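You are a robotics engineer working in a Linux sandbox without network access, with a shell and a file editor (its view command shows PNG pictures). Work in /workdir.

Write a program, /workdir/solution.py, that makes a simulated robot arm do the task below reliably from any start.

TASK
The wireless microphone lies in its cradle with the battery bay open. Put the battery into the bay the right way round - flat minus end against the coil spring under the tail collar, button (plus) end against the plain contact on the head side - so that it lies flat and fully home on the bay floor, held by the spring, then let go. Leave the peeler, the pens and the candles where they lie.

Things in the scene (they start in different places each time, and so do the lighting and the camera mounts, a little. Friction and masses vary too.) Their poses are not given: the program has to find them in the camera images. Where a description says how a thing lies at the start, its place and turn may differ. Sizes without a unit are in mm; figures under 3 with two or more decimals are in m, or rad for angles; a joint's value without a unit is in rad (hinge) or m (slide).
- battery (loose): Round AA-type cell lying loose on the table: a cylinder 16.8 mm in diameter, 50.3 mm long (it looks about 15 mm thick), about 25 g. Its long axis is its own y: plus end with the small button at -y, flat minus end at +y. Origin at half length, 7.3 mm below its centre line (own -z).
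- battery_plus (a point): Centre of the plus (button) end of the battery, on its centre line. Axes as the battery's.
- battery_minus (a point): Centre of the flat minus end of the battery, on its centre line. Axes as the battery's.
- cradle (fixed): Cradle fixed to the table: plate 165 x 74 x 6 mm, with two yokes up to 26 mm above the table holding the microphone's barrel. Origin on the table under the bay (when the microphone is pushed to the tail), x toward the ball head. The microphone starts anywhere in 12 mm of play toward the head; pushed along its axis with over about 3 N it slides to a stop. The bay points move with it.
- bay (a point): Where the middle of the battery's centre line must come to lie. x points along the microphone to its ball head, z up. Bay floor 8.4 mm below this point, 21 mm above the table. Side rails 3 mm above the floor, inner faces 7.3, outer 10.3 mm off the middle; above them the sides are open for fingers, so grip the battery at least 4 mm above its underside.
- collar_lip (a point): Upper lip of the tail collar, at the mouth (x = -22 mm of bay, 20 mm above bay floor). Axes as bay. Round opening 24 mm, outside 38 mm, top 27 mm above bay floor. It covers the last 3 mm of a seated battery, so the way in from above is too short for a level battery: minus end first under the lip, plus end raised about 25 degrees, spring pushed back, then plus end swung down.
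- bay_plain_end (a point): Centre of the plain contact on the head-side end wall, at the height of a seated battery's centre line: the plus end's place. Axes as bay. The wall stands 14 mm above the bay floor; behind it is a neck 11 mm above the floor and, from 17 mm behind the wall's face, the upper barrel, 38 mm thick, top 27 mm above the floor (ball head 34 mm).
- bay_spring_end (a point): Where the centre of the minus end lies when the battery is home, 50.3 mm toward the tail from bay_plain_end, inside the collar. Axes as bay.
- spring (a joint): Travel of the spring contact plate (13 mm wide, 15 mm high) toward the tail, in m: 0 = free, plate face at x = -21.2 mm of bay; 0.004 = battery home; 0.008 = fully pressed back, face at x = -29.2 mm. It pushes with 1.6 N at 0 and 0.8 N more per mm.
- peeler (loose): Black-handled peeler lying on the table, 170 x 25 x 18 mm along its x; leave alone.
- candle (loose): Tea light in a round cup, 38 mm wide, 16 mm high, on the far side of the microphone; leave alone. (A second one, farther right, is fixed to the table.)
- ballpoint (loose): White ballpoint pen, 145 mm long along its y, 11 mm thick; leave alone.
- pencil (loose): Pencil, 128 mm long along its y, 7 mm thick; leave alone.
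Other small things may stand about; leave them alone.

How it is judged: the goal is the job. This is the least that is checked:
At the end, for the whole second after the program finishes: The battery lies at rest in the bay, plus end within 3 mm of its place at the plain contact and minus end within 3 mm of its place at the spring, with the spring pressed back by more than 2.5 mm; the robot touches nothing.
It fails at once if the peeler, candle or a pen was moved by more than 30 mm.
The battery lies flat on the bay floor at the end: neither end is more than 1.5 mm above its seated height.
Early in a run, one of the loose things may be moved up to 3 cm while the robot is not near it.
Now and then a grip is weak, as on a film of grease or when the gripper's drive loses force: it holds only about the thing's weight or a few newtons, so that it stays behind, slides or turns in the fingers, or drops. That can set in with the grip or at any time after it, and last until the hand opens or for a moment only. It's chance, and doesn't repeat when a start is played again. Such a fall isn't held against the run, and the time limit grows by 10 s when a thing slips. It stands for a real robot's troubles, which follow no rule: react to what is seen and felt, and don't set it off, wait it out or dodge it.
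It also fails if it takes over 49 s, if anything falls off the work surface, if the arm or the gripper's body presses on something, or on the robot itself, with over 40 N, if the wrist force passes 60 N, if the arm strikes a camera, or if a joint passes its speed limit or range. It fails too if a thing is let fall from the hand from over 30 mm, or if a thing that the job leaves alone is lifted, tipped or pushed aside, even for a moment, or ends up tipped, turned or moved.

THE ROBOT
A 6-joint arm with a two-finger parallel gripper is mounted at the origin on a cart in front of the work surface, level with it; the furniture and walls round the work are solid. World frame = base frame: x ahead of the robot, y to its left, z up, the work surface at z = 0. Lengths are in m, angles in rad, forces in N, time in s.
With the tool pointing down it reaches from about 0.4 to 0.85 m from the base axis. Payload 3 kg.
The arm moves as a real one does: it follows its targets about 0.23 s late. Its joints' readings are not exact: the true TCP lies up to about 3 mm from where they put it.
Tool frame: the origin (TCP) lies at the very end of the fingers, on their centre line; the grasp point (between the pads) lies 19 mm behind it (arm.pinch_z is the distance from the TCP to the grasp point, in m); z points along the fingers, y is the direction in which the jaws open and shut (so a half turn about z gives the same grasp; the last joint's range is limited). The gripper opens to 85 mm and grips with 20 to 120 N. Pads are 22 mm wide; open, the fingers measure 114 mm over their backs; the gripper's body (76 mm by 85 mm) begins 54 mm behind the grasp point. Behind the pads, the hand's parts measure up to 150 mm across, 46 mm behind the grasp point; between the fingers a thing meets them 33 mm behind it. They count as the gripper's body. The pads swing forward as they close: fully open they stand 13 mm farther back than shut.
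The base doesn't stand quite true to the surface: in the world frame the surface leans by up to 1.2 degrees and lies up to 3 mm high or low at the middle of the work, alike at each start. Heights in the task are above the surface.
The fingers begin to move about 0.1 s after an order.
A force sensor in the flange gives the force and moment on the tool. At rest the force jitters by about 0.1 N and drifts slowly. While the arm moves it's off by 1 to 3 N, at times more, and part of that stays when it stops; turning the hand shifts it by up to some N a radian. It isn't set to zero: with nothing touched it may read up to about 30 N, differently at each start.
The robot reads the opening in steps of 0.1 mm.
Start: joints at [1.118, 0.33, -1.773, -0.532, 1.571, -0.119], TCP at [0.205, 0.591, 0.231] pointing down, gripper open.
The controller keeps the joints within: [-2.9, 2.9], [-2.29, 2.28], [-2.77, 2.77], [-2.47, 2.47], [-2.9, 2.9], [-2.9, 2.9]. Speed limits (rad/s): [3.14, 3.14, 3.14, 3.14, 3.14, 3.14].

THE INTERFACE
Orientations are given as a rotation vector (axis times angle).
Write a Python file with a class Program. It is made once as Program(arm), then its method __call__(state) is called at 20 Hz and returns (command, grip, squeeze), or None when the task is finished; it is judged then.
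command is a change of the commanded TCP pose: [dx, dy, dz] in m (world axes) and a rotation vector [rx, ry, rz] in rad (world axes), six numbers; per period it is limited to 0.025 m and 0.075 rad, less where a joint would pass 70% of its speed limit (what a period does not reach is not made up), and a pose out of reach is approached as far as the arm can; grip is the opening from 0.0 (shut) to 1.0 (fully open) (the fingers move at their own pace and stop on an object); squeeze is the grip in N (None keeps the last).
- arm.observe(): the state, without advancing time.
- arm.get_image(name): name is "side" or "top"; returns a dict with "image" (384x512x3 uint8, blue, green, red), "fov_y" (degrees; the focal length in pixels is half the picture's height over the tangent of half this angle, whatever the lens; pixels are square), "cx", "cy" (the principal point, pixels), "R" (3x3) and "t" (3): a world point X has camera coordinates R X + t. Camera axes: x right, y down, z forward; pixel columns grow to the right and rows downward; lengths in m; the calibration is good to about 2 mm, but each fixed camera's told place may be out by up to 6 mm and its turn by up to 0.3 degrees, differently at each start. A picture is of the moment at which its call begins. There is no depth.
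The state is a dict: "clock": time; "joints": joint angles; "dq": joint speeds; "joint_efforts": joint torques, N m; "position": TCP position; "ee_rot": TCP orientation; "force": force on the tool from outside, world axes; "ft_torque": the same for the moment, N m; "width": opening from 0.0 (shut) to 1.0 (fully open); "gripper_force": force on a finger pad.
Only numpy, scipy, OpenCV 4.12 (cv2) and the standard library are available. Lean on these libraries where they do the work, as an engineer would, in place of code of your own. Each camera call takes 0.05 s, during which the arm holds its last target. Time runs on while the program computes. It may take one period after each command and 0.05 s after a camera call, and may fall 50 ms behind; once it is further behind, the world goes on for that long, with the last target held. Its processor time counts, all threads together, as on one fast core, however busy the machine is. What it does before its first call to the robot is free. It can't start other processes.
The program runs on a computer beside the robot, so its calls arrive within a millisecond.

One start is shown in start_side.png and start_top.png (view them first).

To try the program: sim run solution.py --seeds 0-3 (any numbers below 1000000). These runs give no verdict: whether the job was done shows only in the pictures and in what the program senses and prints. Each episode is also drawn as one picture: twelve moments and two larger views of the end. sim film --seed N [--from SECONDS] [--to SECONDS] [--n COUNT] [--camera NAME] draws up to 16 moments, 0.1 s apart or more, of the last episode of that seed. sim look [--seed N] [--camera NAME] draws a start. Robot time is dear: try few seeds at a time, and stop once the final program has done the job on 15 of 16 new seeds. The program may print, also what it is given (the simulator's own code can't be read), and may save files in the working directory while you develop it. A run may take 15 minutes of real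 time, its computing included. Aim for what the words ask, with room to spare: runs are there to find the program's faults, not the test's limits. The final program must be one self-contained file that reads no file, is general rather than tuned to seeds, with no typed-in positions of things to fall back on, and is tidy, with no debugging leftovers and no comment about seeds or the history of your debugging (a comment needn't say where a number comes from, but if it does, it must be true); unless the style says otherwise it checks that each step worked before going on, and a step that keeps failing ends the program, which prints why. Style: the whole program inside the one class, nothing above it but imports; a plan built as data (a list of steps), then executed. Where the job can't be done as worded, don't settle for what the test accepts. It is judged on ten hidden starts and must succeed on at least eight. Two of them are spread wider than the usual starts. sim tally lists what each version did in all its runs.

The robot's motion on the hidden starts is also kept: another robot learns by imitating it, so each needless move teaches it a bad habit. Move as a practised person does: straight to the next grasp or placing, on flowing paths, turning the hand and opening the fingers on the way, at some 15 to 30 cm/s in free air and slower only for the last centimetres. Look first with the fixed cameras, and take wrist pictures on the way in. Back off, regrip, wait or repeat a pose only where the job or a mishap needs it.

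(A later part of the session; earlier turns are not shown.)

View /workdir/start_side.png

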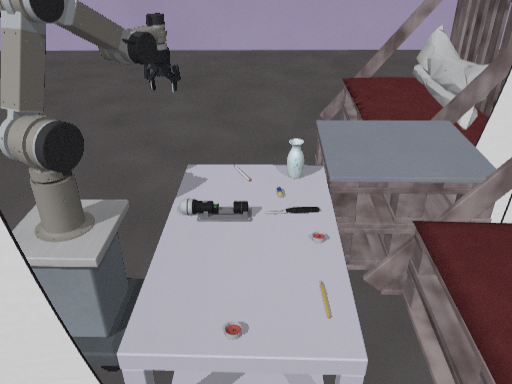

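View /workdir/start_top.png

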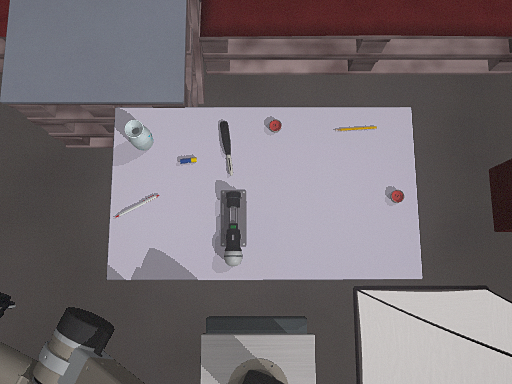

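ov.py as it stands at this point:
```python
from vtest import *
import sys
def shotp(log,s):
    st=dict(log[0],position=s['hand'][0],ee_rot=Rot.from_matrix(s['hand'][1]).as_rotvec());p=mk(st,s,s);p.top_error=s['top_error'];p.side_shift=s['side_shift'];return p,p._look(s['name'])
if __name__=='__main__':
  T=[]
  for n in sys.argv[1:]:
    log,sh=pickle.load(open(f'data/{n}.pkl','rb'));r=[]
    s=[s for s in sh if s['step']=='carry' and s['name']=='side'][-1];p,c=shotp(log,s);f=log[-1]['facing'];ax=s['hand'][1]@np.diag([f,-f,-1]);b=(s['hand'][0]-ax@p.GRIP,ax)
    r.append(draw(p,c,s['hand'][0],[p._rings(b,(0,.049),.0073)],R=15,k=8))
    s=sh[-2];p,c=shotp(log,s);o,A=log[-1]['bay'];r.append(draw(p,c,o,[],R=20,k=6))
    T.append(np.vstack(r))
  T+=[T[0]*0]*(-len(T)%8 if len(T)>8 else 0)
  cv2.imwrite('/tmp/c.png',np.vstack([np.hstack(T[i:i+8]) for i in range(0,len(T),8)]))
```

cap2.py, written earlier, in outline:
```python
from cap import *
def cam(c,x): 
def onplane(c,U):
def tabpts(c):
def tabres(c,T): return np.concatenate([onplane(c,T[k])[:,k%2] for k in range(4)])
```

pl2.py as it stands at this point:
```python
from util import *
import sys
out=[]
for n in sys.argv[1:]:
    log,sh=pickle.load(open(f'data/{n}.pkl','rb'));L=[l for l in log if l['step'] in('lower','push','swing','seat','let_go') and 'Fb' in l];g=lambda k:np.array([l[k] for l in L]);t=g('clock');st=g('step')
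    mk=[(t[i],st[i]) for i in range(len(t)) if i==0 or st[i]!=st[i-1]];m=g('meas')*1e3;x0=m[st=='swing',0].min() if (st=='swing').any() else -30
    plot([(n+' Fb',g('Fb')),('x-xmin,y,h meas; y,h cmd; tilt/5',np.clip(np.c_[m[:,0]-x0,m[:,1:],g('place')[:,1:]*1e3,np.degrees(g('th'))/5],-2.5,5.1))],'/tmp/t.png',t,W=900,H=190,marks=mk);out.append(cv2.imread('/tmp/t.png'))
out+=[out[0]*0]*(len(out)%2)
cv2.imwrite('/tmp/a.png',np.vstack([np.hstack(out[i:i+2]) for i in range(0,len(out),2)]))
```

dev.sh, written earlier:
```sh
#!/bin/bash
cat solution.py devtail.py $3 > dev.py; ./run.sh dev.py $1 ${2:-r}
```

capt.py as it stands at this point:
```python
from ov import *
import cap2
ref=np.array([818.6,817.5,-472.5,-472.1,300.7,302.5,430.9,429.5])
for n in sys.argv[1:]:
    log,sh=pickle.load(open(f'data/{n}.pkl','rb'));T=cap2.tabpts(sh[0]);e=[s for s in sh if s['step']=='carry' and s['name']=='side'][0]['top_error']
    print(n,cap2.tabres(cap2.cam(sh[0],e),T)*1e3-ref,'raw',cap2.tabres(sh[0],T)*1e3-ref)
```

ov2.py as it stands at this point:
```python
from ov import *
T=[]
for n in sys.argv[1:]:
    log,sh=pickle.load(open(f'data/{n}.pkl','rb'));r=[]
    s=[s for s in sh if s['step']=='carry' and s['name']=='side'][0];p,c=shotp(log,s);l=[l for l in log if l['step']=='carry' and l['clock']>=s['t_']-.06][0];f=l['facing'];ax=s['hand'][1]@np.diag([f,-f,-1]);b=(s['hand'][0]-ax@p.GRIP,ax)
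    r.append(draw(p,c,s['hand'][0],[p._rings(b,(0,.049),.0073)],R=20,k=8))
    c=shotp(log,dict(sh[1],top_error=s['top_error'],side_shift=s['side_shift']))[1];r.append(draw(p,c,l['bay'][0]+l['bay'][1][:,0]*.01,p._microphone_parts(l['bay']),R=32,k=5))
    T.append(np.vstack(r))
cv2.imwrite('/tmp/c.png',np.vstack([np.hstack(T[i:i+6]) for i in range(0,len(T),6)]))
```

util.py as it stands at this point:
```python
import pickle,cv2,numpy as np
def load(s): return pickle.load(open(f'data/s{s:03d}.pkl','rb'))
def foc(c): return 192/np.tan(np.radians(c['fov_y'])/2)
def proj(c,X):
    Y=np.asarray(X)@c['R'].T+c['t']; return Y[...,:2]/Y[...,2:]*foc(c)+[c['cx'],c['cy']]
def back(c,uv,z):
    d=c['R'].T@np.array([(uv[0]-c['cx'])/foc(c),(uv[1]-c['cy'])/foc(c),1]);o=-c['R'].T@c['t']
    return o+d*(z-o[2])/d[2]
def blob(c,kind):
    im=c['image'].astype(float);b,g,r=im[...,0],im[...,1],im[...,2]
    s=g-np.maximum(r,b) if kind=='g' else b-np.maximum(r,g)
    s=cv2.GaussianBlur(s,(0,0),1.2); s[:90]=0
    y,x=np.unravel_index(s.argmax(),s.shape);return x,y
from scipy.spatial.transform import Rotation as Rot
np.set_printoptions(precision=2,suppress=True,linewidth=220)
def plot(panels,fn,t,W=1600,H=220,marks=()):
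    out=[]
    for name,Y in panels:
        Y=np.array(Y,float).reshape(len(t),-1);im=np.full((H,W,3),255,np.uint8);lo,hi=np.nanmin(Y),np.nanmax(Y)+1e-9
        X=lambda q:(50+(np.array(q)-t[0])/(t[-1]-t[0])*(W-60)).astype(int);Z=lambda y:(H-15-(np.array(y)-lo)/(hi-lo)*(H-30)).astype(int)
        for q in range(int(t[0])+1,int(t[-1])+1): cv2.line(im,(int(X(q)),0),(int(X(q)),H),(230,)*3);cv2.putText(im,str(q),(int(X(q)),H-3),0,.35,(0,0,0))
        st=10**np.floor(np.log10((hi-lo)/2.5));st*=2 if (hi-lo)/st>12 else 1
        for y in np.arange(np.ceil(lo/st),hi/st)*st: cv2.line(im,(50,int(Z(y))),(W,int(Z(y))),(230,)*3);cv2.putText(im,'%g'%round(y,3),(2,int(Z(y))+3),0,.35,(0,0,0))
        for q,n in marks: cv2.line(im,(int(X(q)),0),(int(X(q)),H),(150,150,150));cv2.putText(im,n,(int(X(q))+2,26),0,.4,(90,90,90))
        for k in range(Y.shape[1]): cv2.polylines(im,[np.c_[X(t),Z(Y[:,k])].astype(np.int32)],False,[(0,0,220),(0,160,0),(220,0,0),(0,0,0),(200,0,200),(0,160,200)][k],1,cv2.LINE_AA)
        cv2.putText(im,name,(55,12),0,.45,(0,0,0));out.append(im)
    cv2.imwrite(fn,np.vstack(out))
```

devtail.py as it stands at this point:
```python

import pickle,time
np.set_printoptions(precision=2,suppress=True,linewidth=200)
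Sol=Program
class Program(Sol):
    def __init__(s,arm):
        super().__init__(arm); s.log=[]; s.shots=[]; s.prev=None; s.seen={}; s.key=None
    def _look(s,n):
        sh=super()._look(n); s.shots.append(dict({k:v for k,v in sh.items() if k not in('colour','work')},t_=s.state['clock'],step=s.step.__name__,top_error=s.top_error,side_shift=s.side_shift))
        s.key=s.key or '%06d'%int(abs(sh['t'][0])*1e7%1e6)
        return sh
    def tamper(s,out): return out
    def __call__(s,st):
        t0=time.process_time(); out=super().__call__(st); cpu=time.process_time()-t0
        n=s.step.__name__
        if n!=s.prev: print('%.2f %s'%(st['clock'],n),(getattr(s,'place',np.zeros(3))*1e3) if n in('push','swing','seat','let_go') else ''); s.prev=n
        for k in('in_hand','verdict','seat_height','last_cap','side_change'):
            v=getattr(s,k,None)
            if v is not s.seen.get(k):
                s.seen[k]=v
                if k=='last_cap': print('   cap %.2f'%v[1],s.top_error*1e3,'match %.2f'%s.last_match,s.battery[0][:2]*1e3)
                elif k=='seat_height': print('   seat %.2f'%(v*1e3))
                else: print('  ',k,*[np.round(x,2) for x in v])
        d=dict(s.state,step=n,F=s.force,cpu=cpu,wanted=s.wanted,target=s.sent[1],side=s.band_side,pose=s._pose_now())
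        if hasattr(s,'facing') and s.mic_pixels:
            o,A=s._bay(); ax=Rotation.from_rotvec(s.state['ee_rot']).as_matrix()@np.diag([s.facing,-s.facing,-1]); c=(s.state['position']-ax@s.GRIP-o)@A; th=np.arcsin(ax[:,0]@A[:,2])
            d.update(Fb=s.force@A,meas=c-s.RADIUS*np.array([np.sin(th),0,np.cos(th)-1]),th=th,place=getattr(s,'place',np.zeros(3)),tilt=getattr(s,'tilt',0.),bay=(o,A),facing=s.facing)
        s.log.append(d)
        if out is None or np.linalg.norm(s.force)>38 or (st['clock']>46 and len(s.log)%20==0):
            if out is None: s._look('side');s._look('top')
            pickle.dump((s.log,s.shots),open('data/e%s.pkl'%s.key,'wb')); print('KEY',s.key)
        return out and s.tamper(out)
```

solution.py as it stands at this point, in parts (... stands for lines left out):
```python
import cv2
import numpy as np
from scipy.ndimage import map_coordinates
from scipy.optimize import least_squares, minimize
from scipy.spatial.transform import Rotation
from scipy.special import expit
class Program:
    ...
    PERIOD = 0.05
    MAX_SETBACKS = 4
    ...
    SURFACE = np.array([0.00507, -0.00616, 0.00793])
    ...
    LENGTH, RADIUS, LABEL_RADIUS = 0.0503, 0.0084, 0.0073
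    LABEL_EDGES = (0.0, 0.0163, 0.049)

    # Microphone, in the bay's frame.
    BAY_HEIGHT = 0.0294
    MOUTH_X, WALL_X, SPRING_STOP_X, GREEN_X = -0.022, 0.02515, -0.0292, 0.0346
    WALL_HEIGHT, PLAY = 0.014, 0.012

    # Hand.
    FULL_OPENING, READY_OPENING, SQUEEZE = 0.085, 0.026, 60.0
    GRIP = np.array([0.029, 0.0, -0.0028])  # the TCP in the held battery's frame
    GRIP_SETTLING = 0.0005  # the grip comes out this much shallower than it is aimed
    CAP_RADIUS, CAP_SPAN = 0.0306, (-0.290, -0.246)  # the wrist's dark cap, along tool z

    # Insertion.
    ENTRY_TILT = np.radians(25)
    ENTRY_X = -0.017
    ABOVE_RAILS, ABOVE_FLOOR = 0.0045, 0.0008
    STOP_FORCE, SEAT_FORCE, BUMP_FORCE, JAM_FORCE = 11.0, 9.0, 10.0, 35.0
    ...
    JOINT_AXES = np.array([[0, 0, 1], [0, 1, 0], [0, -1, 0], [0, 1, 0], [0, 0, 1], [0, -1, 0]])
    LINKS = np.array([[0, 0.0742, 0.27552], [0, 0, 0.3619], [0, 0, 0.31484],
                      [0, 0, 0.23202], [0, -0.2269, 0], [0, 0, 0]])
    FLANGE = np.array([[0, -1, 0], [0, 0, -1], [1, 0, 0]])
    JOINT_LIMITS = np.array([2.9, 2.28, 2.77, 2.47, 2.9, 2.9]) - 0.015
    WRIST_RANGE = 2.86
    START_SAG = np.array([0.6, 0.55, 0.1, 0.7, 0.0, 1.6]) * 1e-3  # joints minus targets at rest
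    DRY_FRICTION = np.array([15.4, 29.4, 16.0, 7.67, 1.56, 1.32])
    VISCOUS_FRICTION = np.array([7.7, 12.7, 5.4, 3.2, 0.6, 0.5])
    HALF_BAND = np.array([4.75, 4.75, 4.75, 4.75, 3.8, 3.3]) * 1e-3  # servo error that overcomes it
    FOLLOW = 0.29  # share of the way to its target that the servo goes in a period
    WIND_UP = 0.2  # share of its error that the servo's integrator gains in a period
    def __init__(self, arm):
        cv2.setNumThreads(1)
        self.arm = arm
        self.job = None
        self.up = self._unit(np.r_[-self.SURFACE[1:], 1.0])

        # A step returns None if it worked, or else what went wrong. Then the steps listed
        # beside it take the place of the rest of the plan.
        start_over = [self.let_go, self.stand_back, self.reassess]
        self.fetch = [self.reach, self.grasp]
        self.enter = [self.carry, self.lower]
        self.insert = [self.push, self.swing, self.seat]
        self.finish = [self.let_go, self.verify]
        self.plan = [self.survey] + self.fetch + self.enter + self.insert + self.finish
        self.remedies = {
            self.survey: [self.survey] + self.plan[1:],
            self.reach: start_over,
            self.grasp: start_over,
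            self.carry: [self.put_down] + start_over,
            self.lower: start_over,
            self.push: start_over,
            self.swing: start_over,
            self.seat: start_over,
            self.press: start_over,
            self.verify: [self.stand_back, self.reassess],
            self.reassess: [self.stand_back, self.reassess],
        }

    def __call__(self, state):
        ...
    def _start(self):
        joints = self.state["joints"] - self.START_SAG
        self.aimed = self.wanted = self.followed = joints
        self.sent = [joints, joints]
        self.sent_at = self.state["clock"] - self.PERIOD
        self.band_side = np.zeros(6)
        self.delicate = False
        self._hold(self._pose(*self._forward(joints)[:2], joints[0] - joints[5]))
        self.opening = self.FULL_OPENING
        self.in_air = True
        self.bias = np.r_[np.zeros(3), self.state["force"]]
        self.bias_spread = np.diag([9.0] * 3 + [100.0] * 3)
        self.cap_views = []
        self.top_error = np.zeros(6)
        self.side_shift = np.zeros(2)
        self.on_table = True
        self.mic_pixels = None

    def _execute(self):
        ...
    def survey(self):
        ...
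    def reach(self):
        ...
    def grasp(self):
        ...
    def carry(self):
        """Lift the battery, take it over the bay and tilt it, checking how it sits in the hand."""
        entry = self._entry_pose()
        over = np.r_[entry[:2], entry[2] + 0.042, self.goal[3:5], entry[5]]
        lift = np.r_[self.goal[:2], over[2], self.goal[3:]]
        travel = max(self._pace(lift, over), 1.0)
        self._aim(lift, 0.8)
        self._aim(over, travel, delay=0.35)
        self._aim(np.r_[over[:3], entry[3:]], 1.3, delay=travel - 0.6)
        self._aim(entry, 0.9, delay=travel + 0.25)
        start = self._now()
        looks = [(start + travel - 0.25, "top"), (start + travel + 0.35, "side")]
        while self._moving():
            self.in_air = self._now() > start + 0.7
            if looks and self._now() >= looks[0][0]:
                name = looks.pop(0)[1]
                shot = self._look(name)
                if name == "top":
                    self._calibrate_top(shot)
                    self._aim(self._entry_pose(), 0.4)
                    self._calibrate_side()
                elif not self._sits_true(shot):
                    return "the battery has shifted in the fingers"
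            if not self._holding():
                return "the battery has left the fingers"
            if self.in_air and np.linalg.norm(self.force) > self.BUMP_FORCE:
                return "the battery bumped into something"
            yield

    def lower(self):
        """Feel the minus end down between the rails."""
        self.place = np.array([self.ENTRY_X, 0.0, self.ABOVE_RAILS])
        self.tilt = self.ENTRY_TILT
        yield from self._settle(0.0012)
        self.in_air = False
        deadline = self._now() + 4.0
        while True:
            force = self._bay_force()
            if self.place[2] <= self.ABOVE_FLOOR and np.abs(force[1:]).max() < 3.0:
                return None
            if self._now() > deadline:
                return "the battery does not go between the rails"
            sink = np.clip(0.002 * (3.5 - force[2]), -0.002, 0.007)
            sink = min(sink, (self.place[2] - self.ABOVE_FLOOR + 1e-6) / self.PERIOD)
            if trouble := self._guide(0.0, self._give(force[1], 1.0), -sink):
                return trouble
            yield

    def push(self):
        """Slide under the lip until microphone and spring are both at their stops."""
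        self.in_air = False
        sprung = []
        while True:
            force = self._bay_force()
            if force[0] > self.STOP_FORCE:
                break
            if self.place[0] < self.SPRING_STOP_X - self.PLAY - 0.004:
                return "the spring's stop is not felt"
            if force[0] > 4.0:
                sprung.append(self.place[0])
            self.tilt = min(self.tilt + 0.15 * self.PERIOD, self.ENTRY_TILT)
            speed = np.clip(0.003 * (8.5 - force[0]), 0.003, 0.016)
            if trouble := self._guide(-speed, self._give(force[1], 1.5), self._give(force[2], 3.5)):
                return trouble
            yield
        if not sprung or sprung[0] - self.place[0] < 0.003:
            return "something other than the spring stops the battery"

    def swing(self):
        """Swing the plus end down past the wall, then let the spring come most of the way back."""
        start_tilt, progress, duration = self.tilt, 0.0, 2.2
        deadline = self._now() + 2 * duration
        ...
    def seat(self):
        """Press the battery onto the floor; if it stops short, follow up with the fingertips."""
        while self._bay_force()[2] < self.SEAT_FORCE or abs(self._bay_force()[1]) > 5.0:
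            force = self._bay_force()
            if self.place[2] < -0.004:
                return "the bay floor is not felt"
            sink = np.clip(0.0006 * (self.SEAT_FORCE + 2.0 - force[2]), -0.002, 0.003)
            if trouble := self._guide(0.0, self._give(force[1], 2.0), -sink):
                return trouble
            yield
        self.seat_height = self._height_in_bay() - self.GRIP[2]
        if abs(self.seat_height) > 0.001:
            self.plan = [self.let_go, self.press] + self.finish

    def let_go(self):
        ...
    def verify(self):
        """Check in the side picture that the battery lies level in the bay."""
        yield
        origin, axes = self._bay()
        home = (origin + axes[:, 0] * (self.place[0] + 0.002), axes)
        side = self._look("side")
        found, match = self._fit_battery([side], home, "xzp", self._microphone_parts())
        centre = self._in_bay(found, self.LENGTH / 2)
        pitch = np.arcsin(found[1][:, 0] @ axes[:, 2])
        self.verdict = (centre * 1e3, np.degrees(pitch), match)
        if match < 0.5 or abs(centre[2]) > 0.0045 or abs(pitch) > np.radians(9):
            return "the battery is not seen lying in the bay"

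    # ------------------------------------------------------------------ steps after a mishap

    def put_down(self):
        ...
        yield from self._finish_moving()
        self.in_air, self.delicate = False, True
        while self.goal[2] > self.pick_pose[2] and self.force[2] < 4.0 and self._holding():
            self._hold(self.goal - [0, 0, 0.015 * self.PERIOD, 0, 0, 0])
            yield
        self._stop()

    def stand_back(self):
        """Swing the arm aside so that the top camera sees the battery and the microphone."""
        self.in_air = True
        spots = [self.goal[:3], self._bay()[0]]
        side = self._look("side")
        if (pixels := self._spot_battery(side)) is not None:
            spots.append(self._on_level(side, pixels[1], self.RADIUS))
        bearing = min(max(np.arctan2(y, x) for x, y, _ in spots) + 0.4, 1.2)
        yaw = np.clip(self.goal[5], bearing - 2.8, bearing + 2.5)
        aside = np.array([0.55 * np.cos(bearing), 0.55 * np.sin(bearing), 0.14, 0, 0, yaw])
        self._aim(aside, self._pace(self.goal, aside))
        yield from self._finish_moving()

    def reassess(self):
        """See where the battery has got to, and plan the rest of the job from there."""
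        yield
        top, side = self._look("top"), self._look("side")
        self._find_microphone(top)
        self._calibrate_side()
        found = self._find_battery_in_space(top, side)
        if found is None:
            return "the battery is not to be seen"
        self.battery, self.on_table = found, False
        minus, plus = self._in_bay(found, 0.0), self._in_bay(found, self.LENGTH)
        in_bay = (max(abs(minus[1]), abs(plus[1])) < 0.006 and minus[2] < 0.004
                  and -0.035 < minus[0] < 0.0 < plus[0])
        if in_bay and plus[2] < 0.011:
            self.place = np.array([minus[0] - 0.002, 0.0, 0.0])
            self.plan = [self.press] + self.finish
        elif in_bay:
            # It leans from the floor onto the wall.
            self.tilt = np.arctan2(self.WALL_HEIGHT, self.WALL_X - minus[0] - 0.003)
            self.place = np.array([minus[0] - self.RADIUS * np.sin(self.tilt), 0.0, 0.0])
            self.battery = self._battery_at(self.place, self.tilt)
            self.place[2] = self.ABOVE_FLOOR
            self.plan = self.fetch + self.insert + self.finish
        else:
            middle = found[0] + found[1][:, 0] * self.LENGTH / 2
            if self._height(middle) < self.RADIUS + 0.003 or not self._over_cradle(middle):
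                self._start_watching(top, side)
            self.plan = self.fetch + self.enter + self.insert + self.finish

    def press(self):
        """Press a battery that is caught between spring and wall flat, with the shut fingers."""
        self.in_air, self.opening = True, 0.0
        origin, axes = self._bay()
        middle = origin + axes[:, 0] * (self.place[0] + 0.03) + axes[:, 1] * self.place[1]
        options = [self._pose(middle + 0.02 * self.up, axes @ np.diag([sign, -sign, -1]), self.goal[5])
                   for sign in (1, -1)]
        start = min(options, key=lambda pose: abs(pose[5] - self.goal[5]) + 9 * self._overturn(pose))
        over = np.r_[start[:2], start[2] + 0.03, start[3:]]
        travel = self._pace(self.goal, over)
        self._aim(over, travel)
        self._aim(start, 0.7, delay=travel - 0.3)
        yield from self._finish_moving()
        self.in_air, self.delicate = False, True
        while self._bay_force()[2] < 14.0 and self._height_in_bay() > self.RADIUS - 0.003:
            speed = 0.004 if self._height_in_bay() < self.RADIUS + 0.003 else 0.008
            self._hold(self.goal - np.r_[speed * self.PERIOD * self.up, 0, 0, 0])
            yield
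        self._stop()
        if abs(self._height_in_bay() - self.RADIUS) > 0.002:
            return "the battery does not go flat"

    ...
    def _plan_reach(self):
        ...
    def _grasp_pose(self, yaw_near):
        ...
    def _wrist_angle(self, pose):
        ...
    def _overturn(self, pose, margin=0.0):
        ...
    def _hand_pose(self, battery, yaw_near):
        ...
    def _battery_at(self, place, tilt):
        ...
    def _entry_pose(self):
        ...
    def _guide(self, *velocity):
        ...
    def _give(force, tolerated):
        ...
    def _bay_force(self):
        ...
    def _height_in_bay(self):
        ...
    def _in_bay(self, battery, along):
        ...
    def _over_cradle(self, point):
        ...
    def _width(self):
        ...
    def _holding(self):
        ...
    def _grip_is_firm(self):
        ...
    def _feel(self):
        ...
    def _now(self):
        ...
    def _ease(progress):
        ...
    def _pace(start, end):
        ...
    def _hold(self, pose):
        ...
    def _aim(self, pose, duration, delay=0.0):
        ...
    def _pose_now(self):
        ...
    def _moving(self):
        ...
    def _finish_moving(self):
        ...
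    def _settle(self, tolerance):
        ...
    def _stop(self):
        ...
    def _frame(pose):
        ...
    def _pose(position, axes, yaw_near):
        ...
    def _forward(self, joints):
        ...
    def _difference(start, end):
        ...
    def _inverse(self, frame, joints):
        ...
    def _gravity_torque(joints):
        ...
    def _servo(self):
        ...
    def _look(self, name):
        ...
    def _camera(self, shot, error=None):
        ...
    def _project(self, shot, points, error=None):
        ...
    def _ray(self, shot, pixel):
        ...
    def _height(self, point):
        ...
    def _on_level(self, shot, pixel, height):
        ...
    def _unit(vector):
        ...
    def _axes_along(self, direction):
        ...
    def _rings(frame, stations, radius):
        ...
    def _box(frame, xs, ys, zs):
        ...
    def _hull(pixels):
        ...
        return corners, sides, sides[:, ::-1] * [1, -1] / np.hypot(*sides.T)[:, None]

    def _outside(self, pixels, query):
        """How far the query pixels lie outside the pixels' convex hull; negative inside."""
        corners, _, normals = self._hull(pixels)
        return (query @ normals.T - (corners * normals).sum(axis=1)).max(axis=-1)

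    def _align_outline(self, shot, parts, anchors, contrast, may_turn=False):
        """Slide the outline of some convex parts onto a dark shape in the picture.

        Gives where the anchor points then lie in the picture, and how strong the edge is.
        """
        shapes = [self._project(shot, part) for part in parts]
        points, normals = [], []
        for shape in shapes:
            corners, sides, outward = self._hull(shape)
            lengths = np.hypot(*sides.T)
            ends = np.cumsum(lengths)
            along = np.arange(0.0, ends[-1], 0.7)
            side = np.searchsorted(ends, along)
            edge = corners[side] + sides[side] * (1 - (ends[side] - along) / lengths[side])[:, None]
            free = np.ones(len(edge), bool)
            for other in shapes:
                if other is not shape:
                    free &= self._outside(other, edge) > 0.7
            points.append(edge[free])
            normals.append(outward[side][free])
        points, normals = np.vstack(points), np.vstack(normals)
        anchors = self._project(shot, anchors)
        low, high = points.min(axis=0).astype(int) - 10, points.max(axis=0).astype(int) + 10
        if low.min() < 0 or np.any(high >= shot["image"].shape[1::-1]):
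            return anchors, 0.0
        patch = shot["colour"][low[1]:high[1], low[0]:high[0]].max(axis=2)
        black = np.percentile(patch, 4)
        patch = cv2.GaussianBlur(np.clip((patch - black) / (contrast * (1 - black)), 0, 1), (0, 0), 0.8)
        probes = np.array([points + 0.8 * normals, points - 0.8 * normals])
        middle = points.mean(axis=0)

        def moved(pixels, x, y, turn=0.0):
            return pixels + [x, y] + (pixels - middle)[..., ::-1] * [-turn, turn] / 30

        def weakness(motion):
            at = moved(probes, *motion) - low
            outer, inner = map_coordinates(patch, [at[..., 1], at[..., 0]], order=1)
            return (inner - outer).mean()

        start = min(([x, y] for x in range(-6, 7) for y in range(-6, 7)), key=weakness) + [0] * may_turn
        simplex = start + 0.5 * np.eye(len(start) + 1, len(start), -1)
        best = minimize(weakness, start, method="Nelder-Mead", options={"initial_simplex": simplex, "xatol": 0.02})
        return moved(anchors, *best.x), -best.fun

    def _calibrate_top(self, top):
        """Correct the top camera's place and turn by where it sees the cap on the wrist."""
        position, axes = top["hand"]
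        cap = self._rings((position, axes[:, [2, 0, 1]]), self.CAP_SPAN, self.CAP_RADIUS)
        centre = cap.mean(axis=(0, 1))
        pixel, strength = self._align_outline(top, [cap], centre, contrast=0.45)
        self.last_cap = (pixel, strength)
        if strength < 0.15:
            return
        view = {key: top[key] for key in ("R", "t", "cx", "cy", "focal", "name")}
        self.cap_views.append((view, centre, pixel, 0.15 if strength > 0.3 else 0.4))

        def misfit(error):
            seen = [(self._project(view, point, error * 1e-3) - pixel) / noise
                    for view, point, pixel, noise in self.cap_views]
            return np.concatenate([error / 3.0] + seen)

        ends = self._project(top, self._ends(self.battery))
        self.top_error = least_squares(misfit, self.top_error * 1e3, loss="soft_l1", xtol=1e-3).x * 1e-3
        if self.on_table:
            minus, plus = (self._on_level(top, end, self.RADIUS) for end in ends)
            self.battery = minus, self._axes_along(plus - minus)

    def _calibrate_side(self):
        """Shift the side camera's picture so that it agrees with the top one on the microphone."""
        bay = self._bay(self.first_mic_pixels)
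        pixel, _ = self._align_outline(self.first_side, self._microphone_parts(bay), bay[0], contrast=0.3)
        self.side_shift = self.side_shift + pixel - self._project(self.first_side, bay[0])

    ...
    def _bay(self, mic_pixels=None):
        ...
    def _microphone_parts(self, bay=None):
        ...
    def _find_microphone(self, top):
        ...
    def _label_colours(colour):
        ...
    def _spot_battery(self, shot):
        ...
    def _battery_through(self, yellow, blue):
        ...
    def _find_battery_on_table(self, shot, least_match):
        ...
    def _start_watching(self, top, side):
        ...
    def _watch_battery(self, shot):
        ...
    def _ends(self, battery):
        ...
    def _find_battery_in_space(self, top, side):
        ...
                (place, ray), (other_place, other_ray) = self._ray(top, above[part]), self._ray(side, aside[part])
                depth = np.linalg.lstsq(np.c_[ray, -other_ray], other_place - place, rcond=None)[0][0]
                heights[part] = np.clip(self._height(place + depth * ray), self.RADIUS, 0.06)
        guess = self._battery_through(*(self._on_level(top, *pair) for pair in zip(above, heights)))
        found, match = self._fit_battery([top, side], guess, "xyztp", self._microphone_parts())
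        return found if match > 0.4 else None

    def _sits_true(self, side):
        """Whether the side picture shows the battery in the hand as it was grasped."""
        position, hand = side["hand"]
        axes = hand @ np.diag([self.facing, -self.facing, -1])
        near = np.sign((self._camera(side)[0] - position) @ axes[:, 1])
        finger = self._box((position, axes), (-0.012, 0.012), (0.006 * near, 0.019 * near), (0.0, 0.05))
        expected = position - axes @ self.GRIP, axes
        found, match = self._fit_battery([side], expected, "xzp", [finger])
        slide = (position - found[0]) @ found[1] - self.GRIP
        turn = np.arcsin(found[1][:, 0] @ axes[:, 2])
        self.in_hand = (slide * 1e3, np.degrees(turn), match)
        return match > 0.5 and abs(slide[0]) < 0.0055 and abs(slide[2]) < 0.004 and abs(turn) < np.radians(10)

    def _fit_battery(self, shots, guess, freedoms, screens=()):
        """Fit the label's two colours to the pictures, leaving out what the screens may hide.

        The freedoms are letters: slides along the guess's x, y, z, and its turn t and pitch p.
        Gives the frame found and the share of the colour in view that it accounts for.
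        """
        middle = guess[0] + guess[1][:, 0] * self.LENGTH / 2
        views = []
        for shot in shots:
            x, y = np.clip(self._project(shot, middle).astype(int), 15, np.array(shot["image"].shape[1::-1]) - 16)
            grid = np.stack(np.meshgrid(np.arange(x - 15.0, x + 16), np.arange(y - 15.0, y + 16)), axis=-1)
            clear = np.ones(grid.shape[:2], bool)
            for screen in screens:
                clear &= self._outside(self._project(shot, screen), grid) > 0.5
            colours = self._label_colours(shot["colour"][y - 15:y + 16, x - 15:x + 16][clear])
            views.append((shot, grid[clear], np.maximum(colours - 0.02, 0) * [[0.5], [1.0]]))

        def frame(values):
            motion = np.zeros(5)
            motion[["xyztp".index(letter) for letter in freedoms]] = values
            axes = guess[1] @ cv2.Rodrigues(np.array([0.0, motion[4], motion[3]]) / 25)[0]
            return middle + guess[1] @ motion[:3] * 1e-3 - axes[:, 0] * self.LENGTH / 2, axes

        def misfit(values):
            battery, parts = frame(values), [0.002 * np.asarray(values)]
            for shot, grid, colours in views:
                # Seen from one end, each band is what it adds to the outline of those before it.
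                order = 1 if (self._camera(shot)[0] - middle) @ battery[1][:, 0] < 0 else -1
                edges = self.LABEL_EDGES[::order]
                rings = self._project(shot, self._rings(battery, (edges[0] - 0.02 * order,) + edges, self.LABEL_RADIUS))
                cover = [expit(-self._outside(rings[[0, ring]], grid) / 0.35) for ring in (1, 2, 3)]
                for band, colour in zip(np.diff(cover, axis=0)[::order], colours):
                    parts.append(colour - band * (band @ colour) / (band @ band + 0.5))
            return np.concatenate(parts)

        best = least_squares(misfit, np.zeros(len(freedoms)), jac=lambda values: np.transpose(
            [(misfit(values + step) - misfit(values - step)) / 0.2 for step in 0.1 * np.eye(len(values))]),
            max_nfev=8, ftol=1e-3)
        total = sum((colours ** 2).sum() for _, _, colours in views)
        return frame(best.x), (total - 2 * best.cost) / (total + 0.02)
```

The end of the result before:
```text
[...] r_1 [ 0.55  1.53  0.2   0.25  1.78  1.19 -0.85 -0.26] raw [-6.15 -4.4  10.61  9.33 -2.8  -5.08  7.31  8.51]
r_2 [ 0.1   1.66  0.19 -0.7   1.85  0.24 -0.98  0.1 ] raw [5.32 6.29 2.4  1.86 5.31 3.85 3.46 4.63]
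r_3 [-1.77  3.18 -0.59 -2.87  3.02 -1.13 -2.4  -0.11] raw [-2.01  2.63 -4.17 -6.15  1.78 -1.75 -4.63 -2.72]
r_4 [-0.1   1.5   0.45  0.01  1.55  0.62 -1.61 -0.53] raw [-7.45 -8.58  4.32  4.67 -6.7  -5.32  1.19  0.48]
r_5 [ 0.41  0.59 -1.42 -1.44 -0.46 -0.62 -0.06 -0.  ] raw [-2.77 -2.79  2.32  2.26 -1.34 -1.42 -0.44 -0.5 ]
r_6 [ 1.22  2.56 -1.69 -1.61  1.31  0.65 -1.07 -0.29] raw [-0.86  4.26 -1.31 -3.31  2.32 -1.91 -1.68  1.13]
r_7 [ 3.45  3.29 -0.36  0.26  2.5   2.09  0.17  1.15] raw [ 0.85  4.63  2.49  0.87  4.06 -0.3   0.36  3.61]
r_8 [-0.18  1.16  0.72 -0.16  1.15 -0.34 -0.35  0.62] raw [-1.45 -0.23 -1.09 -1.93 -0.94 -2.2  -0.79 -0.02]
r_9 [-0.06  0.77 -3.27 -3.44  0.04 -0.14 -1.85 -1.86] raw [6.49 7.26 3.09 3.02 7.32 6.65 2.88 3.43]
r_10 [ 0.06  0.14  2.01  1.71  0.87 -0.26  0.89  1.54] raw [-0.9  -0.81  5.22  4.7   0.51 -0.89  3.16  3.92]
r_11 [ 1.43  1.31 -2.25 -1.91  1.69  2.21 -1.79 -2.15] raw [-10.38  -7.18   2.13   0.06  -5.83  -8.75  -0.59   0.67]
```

```bash
cd /workdir; cat > cap3.py <<'E'
from ov import *
import cap2
from scipy.optimize import least_squares
O={}
for n in sys.argv[1:]:
    log,sh=pickle.load(open(f'data/{n}.pkl','rb'));obs=[]
    for s in sh[2:-1]:
        if s['name']=='top' and s['step'] in('reach','carry') and len(obs)<6:
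            p,c=shotp(log,s);pos,ax=s['hand'];cap=p._rings((pos,ax[:,[2,0,1]]),p.CAP_SPAN,p.CAP_RADIUS);cen=cap.mean((0,1))
            u,v=p._align_outline(c,[cap],cen,.45);l=min(log,key=lambda l:abs(l['clock']-s['t_']));_,_,J=p._forward(l['joints'])
            obs.append((cen,u,v,np.degrees(np.arccos(-ax[2,2])),(J@l['dq'])[:3],p,c,cap,ax))
    O[n]=(sh[0],cap2.tabpts(sh[0]),obs)
def res(x):
    r=[]
    for i,n in enumerate(O):
        c0,T,obs=O[n];xi=x[12+6*i:18+6*i];c=cap2.cam(c0,xi*1e-3);r+=[xi/3,(cap2.tabres(c,T)*1e3-x[4:12])/.4]
        for o in obs:r.append((proj(c,o[0]+x[:3]*[1e-3,1e-3,0]+o[8][:,2]*x[2]*1e-3+o[4]*x[3]*1e-3)-o[1])/.25)
    return np.concatenate(r)
r=least_squares(res,np.r_[0,0,0,0,818,818,-472,-472,301,301,430,430,np.zeros(6*len(O))],loss='soft_l1');x=r.x;print(x[:12]);print(x[12:].reshape(-1,6).std(0));T=[]
for i,n in enumerate(O):
    c=cap2.cam(O[n][0],x[12+6*i:18+6*i]*1e-3)
    for o in O[n][2]:
        e=o[1]-proj(c,o[0]+x[:3]*[1e-3,1e-3,0]+o[8][:,2]*x[2]*1e-3+o[4]*x[3]*1e-3);print(n,e,'str %.2f tilt %.0f'%o[2:4],o[4],o[0])
        p=o[5];p.top_error=x[12+6*i:18+6*i]*1e-3;im=draw(p,o[6],o[0],[o[7]+x[:3]*[1e-3,1e-3,0]],R=24,k=5);cv2.putText(im,n+str(e),(2,12),0,.45,(255,0,0));T.append((np.hypot(*e),im))
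T=[t[1] for t in sorted(T,key=lambda t:-t[0])][:14];cv2.imwrite('/tmp/c.png',np.vstack([np.hstack(T[:7]),np.hstack(T[7:])]))
E
python3 cap3.py r_{0..11}
```

View /tmp/c.png

```text
plane [ 5.07 -6.16  7.93] [ 0.02 -0.04  0.01 -0.1   0.12  0.06 -0.07]
[  -0.96    1.69    0.3    -0.41  817.36  817.88 -470.47 -470.91  301.19  301.39  431.79  431.39]
[3.38 2.21 2.46 2.24 2.11 2.44]
r_0 [-0.15 -0.08] str 0.33 tilt 0 [ 0.1  -0.13 -0.04] [0.49 0.24 0.39]
r_0 [-0.05 -0.04] str 0.34 tilt 0 [ 0.04 -0.05 -0.07] [0.54 0.17 0.36]
r_0 [ 0.02 -0.06] str 0.36 tilt 1 [ 0.01 -0.04 -0.  ] [0.55 0.15 0.34]
r_0 [ 0.26 -0.03] str 0.41 tilt 1 [-0.01 -0.19 -0.  ] [ 0.54 -0.04  0.35]
r_1 [-0.01  0.08] str 0.34 tilt 0 [ 0.15 -0.22 -0.07] [0.41 0.29 0.41]
r_1 [0.05 0.04] str 0.44 tilt 0 [ 0.08 -0.12 -0.08] [0.49 0.17 0.37]
r_1 [-0.01  0.09] str 0.42 tilt 1 [ 0.05 -0.03 -0.01] [0.52 0.13 0.34]
r_1 [-0.01 -0.11] str 0.38 tilt 1 [ 0.04 -0.1  -0.  ] [0.56 0.06 0.36]
r_2 [-0.99 -0.  ] str 0.13 tilt 0 [ 0.18 -0.22 -0.08] [0.34 0.42 0.43]
r_2 [-0.09  0.04] str 0.21 tilt 0 [ 0.12 -0.1  -0.09] [0.45 0.3  0.38]
r_2 [0.29 0.01] str 0.41 tilt 1 [ 0.05 -0.16 -0.  ] [0.56 0.02 0.36]
r_3 [-0.52 -0.13] str 0.23 tilt 1 [ 0.15 -0.21 -0.08] [0.45 0.3  0.41]
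r_3 [ 0.1  -0.02] str 0.32 tilt 0 [ 0.11 -0.1  -0.08] [0.54 0.19 0.37]
r_3 [0.13 0.02] str 0.32 tilt 1 [-0.04 -0.17  0.1 ] [0.57 0.15 0.33]
r_4 [-0.03 -0.08] str 0.20 tilt 0 [ 0.09 -0.07 -0.03] [0.48 0.38 0.39]
r_4 [-0.1  -0.12] str 0.21 tilt 0 [ 0.08 -0.05 -0.06] [0.53 0.34 0.37]
r_4 [0.06 0.14] str 0.39 tilt 1 [-0.04 -0.14 -0.01] [0.52 0.1  0.36]
r_5 [ 0.74 -0.11] str 0.18 tilt 0 [ 0.17 -0.22 -0.07] [0.33 0.41 0.43]
r_5 [0.08 0.03] str 0.32 tilt 1 [ 0.09 -0.12 -0.1 ] [0.43 0.29 0.38]
r_5 [-0.3  -0.06] str 0.40 tilt 1 [ 0.08 -0.15 -0.  ] [0.56 0.03 0.36]
r_6 [-0.    0.04] str 0.23 tilt 0 [ 0.11 -0.16 -0.05] [0.41 0.3  0.41]
r_6 [0.05 0.12] str 0.39 tilt 0 [ 0.06 -0.07 -0.07] [0.47 0.22 0.37]
r_6 [-0.03 -0.09] str 0.36 tilt 2 [ 0.02 -0.19 -0.  ] [0.5  0.02 0.35]
r_7 [0.21 0.07] str 0.36 tilt 0 [ 0.11 -0.22 -0.09] [0.46 0.23 0.4 ]
r_7 [0.03 0.06] str 0.35 tilt 1 [ 0.07 -0.09 -0.08] [0.53 0.12 0.37]
r_7 [-0.03  0.09] str 0.37 tilt 1 [-0.07 -0.08  0.12] [0.55 0.09 0.33]
r_7 [-0.3 -0.2] str 0.24 tilt 0 [ 0.07 -0.15 -0.01] [0.46 0.31 0.41]
r_7 [0.12 0.13] str 0.35 tilt 0 [ 0.08 -0.21 -0.08] [0.52 0.16 0.38]
r_7 [0.01 0.09] str 0.38 tilt 1 [-0.09 -0.09  0.11] [0.55 0.09 0.33]
r_8 [0.05 0.03] str 0.34 tilt 0 [ 0.11 -0.24 -0.06] [0.36 0.26 0.41]
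r_8 [-0.02 -0.08] str 0.37 tilt 0 [ 0.08 -0.11 -0.08] [0.42 0.14 0.37]
r_8 [ 0.07 -0.04] str 0.36 tilt 1 [ 0.1  -0.06 -0.  ] [0.55 0.06 0.36]
r_9 [ 0.1  -0.01] str 0.18 tilt 1 [ 0.2  -0.2  -0.08] [0.39 0.4  0.43]
r_9 [-0.02  0.1 ] str 0.29 tilt 0 [ 0.12 -0.09 -0.09] [0.5  0.29 0.37]
r_9 [-0.44 -0.09] str 0.35 tilt 1 [ 0.05 -0.26 -0.  ] [ 0.59 -0.05  0.36]
r_10 [ 0.08 -0.04] str 0.28 tilt 0 [ 0.14 -0.19 -0.09] [0.46 0.32 0.41]
r_10 [0.05 0.05] str 0.47 tilt 0 [ 0.08 -0.09 -0.08] [0.54 0.23 0.37]
r_10 [ 0.05 -0.18] str 0.45 tilt 1 [ 0.04 -0.27 -0.  ] [ 0.6  -0.04  0.36]
r_11 [-0.01  0.43] str 0.38 tilt 0 [ 0.13 -0.22 -0.07] [0.44 0.25 0.41]
r_11 [0.25 0.05] str 0.42 tilt 0 [ 0.09 -0.1  -0.07] [0.52 0.13 0.37]
r_11 [-0.23  0.06] str 0.41 tilt 2 [ 0.04 -0.2   0.  ] [0.56 0.03 0.35]
r_11 [ 0.21 -0.23] str 0.30 tilt 0 [ 0.07 -0.14 -0.01] [0.46 0.3  0.41]
r_11 [-0.28  0.05] str 0.37 tilt 0 [ 0.06 -0.21 -0.09] [0.52 0.16 0.38]
r_11 [-0.19  0.06] str 0.41 tilt 2 [ 0.04 -0.2   0.  ] [0.56 0.02 0.35]
```

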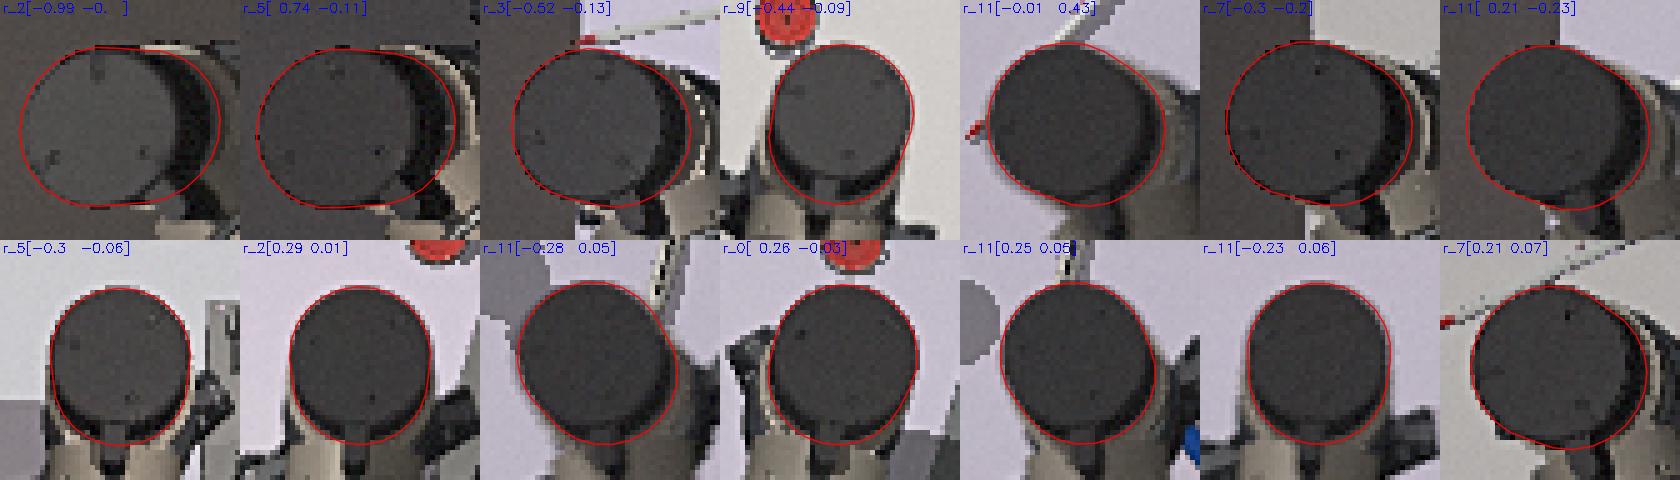

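```bash
cd /workdir; python3 - <<'E'
s=open('solution.py').read()
def rep(a,b):
    global s
    assert s.count(a)==1,(s.count(a),a); s=s.replace(a,b)
rep("0.085, 0.026, 60.0","0.085, 0.028, 60.0")
rep("0.15 if strength > 0.3 else 0.4","0.2 if strength > 0.28 else 0.6")
rep("def _align_outline(self, shot, parts, anchors, contrast, may_turn=False):","def _align_outline(self, shot, parts, anchors, contrast, may_turn=False, underside=True):")
rep("free = np.ones(len(edge), bool)","free = underside | (outward[side, 1] < 0.4)")
rep('''        bay = self._bay(self.first_mic_pixels)
        pixel, _ = self._align_outline(self.first_side, self._microphone_parts(bay), bay[0], contrast=0.3)
''','''        bay = self._bay(self.first_mic_pixels)
        parts = self._microphone_parts(bay)
        pixel, _ = self._align_outline(self.first_side, parts, bay[0], contrast=1.0, underside=False)
''')
rep('''agrees with the top one on the microphone."""''','''agrees with the top one on the microphone,
        whose underside is left out because it merges with its shadow."""''')
rep("elif not self._sits_true(shot):","elif self._has_shifted(shot):")
a=s.index("    def _sits_true");b=s.index("    def _fit_battery")
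s=s[:a]+'''    def _has_shifted(self, side, screens=()):
        """Whether the side picture shows that the battery has slid or turned in the fingers.

        A picture is believed only once, so that a misleading view cannot hold up the job.
        """
        position, hand = side["hand"]
        axes = hand @ np.diag([self.facing, -self.facing, -1])
        near = np.sign((self._camera(side)[0] - position) @ axes[:, 1])
        finger = self._box((position, axes), (-0.012, 0.012), (0.006 * near, 0.019 * near), (0.0, 0.05))
        found, match = self._fit_battery([side], (position - axes @ self.GRIP, axes), "xzp", [finger, *screens])
        slide = (position - found[0]) @ found[1] - self.GRIP
        turn = np.arcsin(found[1][:, 0] @ axes[:, 2])
        self.in_hand = (slide * 1e3, np.degrees(turn), match)
        sits_true = match > 0.5 and abs(slide[0]) < 0.0055 and -0.007 < slide[2] < 0.004 and abs(turn) < np.radians(10)
        if sits_true or self.shift_seen:
            return False
        self.shift_seen = True
        return True

'''+s[b:]
rep("        self.on_table = True\n","        self.on_table = True\n        self.shift_seen = False\n")
rep('''            return "something other than the spring stops the battery"
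''','''            return "something other than the spring stops the battery"
        origin, axes = self._bay()
        pushed = origin + axes[:, 0] * (self.place[0] - self.SPRING_STOP_X), axes
        if self._has_shifted(self._look("side"), self._microphone_parts(pushed)[:1]):
            return "the battery has shifted in the fingers"
''')
rep("0.003, 0.016)","0.003, 0.014)")
rep('''            self.push: start_over,
            self.swing: start_over,''','''            self.push: [self.back_out] + start_over,
            self.swing: [self.back_out] + start_over,''')
rep('''        self.seat_height = self._height_in_bay() - self.GRIP[2]
        if abs(self.seat_height) > 0.001:
            self.plan = [self.let_go, self.press] + self.finish
''','''        self.seat_height = self._height_in_bay() - self.GRIP[2]
        self.floor_felt = abs(self.seat_height) < 0.0008
''')
rep('''"""Press the battery onto the floor; if it stops short, follow up with the fingertips."""''','''"""Press the battery onto the floor."""''')
rep('''            if self.place[2] < -0.004:
                return "the bay floor is not felt"
''','''            if self._height_in_bay() - self.GRIP[2] < -0.0015:
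                break
            if self._now() > deadline:
                return "the battery does not settle between the rails"
''')
rep('''        while self._bay_force()[2] < self.SEAT_FORCE or''','''        deadline = self._now() + 4.0
        while self._bay_force()[2] < self.SEAT_FORCE or''')
rep('''            return "the battery is not seen lying in the bay"
''','''            return "the battery is not seen lying in the bay"
        if not self.floor_felt:
            print("verify: the floor was not felt where it should be")
            self.plan = [self.press, self.let_go]
''')
rep("self.plan = [self.press] + self.finish","self.plan = [self.press, self.let_go]")
rep("abs(centre[2]) > 0.0045","abs(centre[2] - 0.001) > 0.004")
rep('''    def stand_back(self):''','''    def back_out(self):
        """Ease the spring off, so that it cannot shoot the battery out once that is let go."""
        if self.tilt < np.radians(15):
            return None
        limit = self.place[0] + 0.01
        while self._holding() and self._bay_force()[0] > 1.5 and self.place[0] < limit:
            self.tilt = min(self.tilt + 0.2 * self.PERIOD, self.ENTRY_TILT)
            if self._guide(0.012, 0.0, self._give(self._bay_force()[2], 3.0)):
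                break
            yield

    def stand_back(self):''')
rep('''        if abs(self._height_in_bay() - self.RADIUS) > 0.002:''','''        self.seat_height = self._height_in_bay() - self.RADIUS
        if abs(self._height_in_bay() - self.RADIUS) > 0.0012:''')
open('solution.py','w').write(s)
E
sed -i 's/if out is None or np.linalg.norm(s.force)>38 or/if out is None or np.linalg.norm(s.force)>38 or/' devtail.py
cat > mis.py <<'E'
Dev2=Program
class Program(Dev2):
    """MODES: dict key->(kind,args); key is picked from the run's camera hash"""
    def __init__(s,arm): super().__init__(arm); s.mode=None; s.t_step={}; s.done=False; s.t0=None
    def pick(s):
        if s.mode is None and s.key: s.mode=MODES.get(s.key,('none',)); print('   MODE',s.mode)
        return s.mode or ('none',)
    def _battery_at(s,place,tilt):
        m=s.pick()
        return super()._battery_at(place+(np.array(m[1])*1e-3 if m[0]=='bias' else 0),tilt)
    def _grasp_pose(s,y):
        m=s.pick()
        if m[0]=='skew': s.WRIST_RANGE=m[1]
        return super()._grasp_pose(y)
    def tamper(s,out):
        m=s.pick();n=s.step.__name__;now=s.state['clock'];s.t_step.setdefault(n,now)
        if m[0]=='weak' and not s.done:
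            _,step,dt,width,dur=m
            if s.t0 is None and step in s.t_step and now>=s.t_step[step]+dt: s.t0=now; print('   %.2f WEAK'%now)
            if s.t0 is not None:
                if out[1]>0 or now>s.t0+dur: s.done=True
                elif width>0: return out[0],width/85,out[2]
        return out
    def _holding(s):
        m=s.pick()
        if m[0]=='weak' and s.t0 is not None and not s.done and m[3]>17 and s.state['clock']>s.t0+.15: return False
        return super()._holding()
E
cat > mis.sh <<'E'
#!/bin/bash
# usage: mis.sh seeds "{seed:mode}" [extra]
python3 - "$2" <<'P' > /tmp/modes.py
import sys,pickle
m=eval(sys.argv[1]);k=lambda s:'%06d'%int(abs(pickle.load(open(f'data/s{s:03d}.pkl','rb'))['top'][0]['t'][0])*1e7%1e6)
print('MODES=',{k(s):v for s,v in m.items()})
P
./dev.sh $1 m "/tmp/modes.py mis.py $3" | grep -v -e drawn -e KEY -e printed -e ' cap ' -e side_change
E
chmod +x mis.sh; ./mis.sh 12-15 "{12:('bias',(0,2.5,0)),13:('bias',(3,-4,0)),14:('bias',(-3,-1.5,1)),15:('bias',(0,1.5,-1))}"; python3 pl2.py m_{12..15}
```

View /tmp/a.png

```text
seed 12: ran (15.3 s, 0.05 s of it while the program computed)
  peaks (forces smoothed over 0.04 s; joint_speed as a share of its limit): {'wrist_N': 19.13, 'joint_speed': 0.35}
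    0.00 survey 
       MODE ('bias', (0, 2.5, 0))
    0.15 reach 
    3.70 grasp 
    3.95 carry 
       in_hand [-0.55  0.   -2.14] 0.4 0.85
    7.15 lower 
    8.00 push [-17.7   0.    0.8]
    9.95 swing [-35.68   0.     0.8 ]
       in_hand [ 0.13  0.   -2.28] -0.66 0.81
    12.30 seat [-33.31   0.     0.85]
    12.80 let_go [-33.31   0.    -0.35]
       seat -0.22
    13.80 verify 
    The battery is home.
       verdict [-2.19  0.    1.07] 1.33 0.86
seed 13: ran (22.95 s)
  peaks (forces smoothed over 0.04 s; joint_speed as a share of its limit): {'wrist_N': 18.38, 'joint_speed': 0.53}
    0.00 survey 
       MODE ('bias', (3, -4, 0))
    0.15 reach 
    5.70 grasp 
    5.95 carry 
       in_hand [ 1.65 -0.   -1.62] 0.47 0.85
    9.85 lower 
    11.75 push [-17.7    0.14   0.8 ]
    13.95 swing [-33.4    0.82   1.74]
       in_hand [ 1.43 -0.   -1.85] 1.02 0.77
    16.25 seat [-31.3    1.12   1.59]
    16.55 let_go [-31.3    1.15   0.93]
       seat 1.38
    17.55 verify 
    verify: the floor was not felt where it should be
    17.60 press 
       verdict [-0.48 -0.    4.89] -0.35 0.9
    20.75 let_go [-31.3    1.15   0.93]
       seat -0.59
    The battery is home.
seed 14: ran (17.5 s, 0.05 s of it while the program computed)
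  peaks (forces smoothed over 0.04 s; joint_speed as a share of its limit): {'wrist_N': 18.18, 'joint_speed': 0.5}
    0.00 survey 
       MODE ('bias', (-3, -1.5, 1))
    0.15 reach 
    4.90 grasp 
    5.15 carry 
       in_hand [-0.31 -0.   -0.46] -0.27 0.85
    8.80 lower 
    9.75 push [-17.7   0.    0.8]
    11.95 swing [-37.8   0.    0.8]
       in_hand [ 1.03  0.   -0.04] -2.66 0.8
    14.25 seat [-35.23  -0.02   0.68]
    14.95 let_go [-35.23  -0.02  -1.17]
       seat -0.11
    16.00 verify 
    The battery is home.
       verdict [-8.08  0.    1.88] 0.59 0.91
seed 15: ran (20.7 s)
  peaks (forces smoothed over 0.04 s; joint_speed as a share of its limit): {'wrist_N': 27.45, 'joint_speed': 0.41}
    0.00 survey 
       MODE ('bias', (0, 1.5, -1))
    0.15 reach 
    3.60 grasp 
    3.85 carry 
       in_hand [ 2.03  0.   -1.64] 0.98 0.84
    8.15 lower 
    9.10 push [-17.7   0.    0.8]
    11.30 swing [-39.01   0.07   0.8 ]
       in_hand [ 1.03  0.   -0.13] -5.07 0.84
    14.15 seat [-35.61  -0.03   2.51]
    14.20 let_go [-35.61  -0.03   2.51]
       seat 1.95
    15.25 verify 
    verify: the floor was not felt where it should be
    15.30 press 
       verdict [-6.32 -0.    1.81] -2.73 0.88
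    18.50 let_go [-35.61  -0.03   2.51]
       seat -0.60
    The battery is home.
4 run
```

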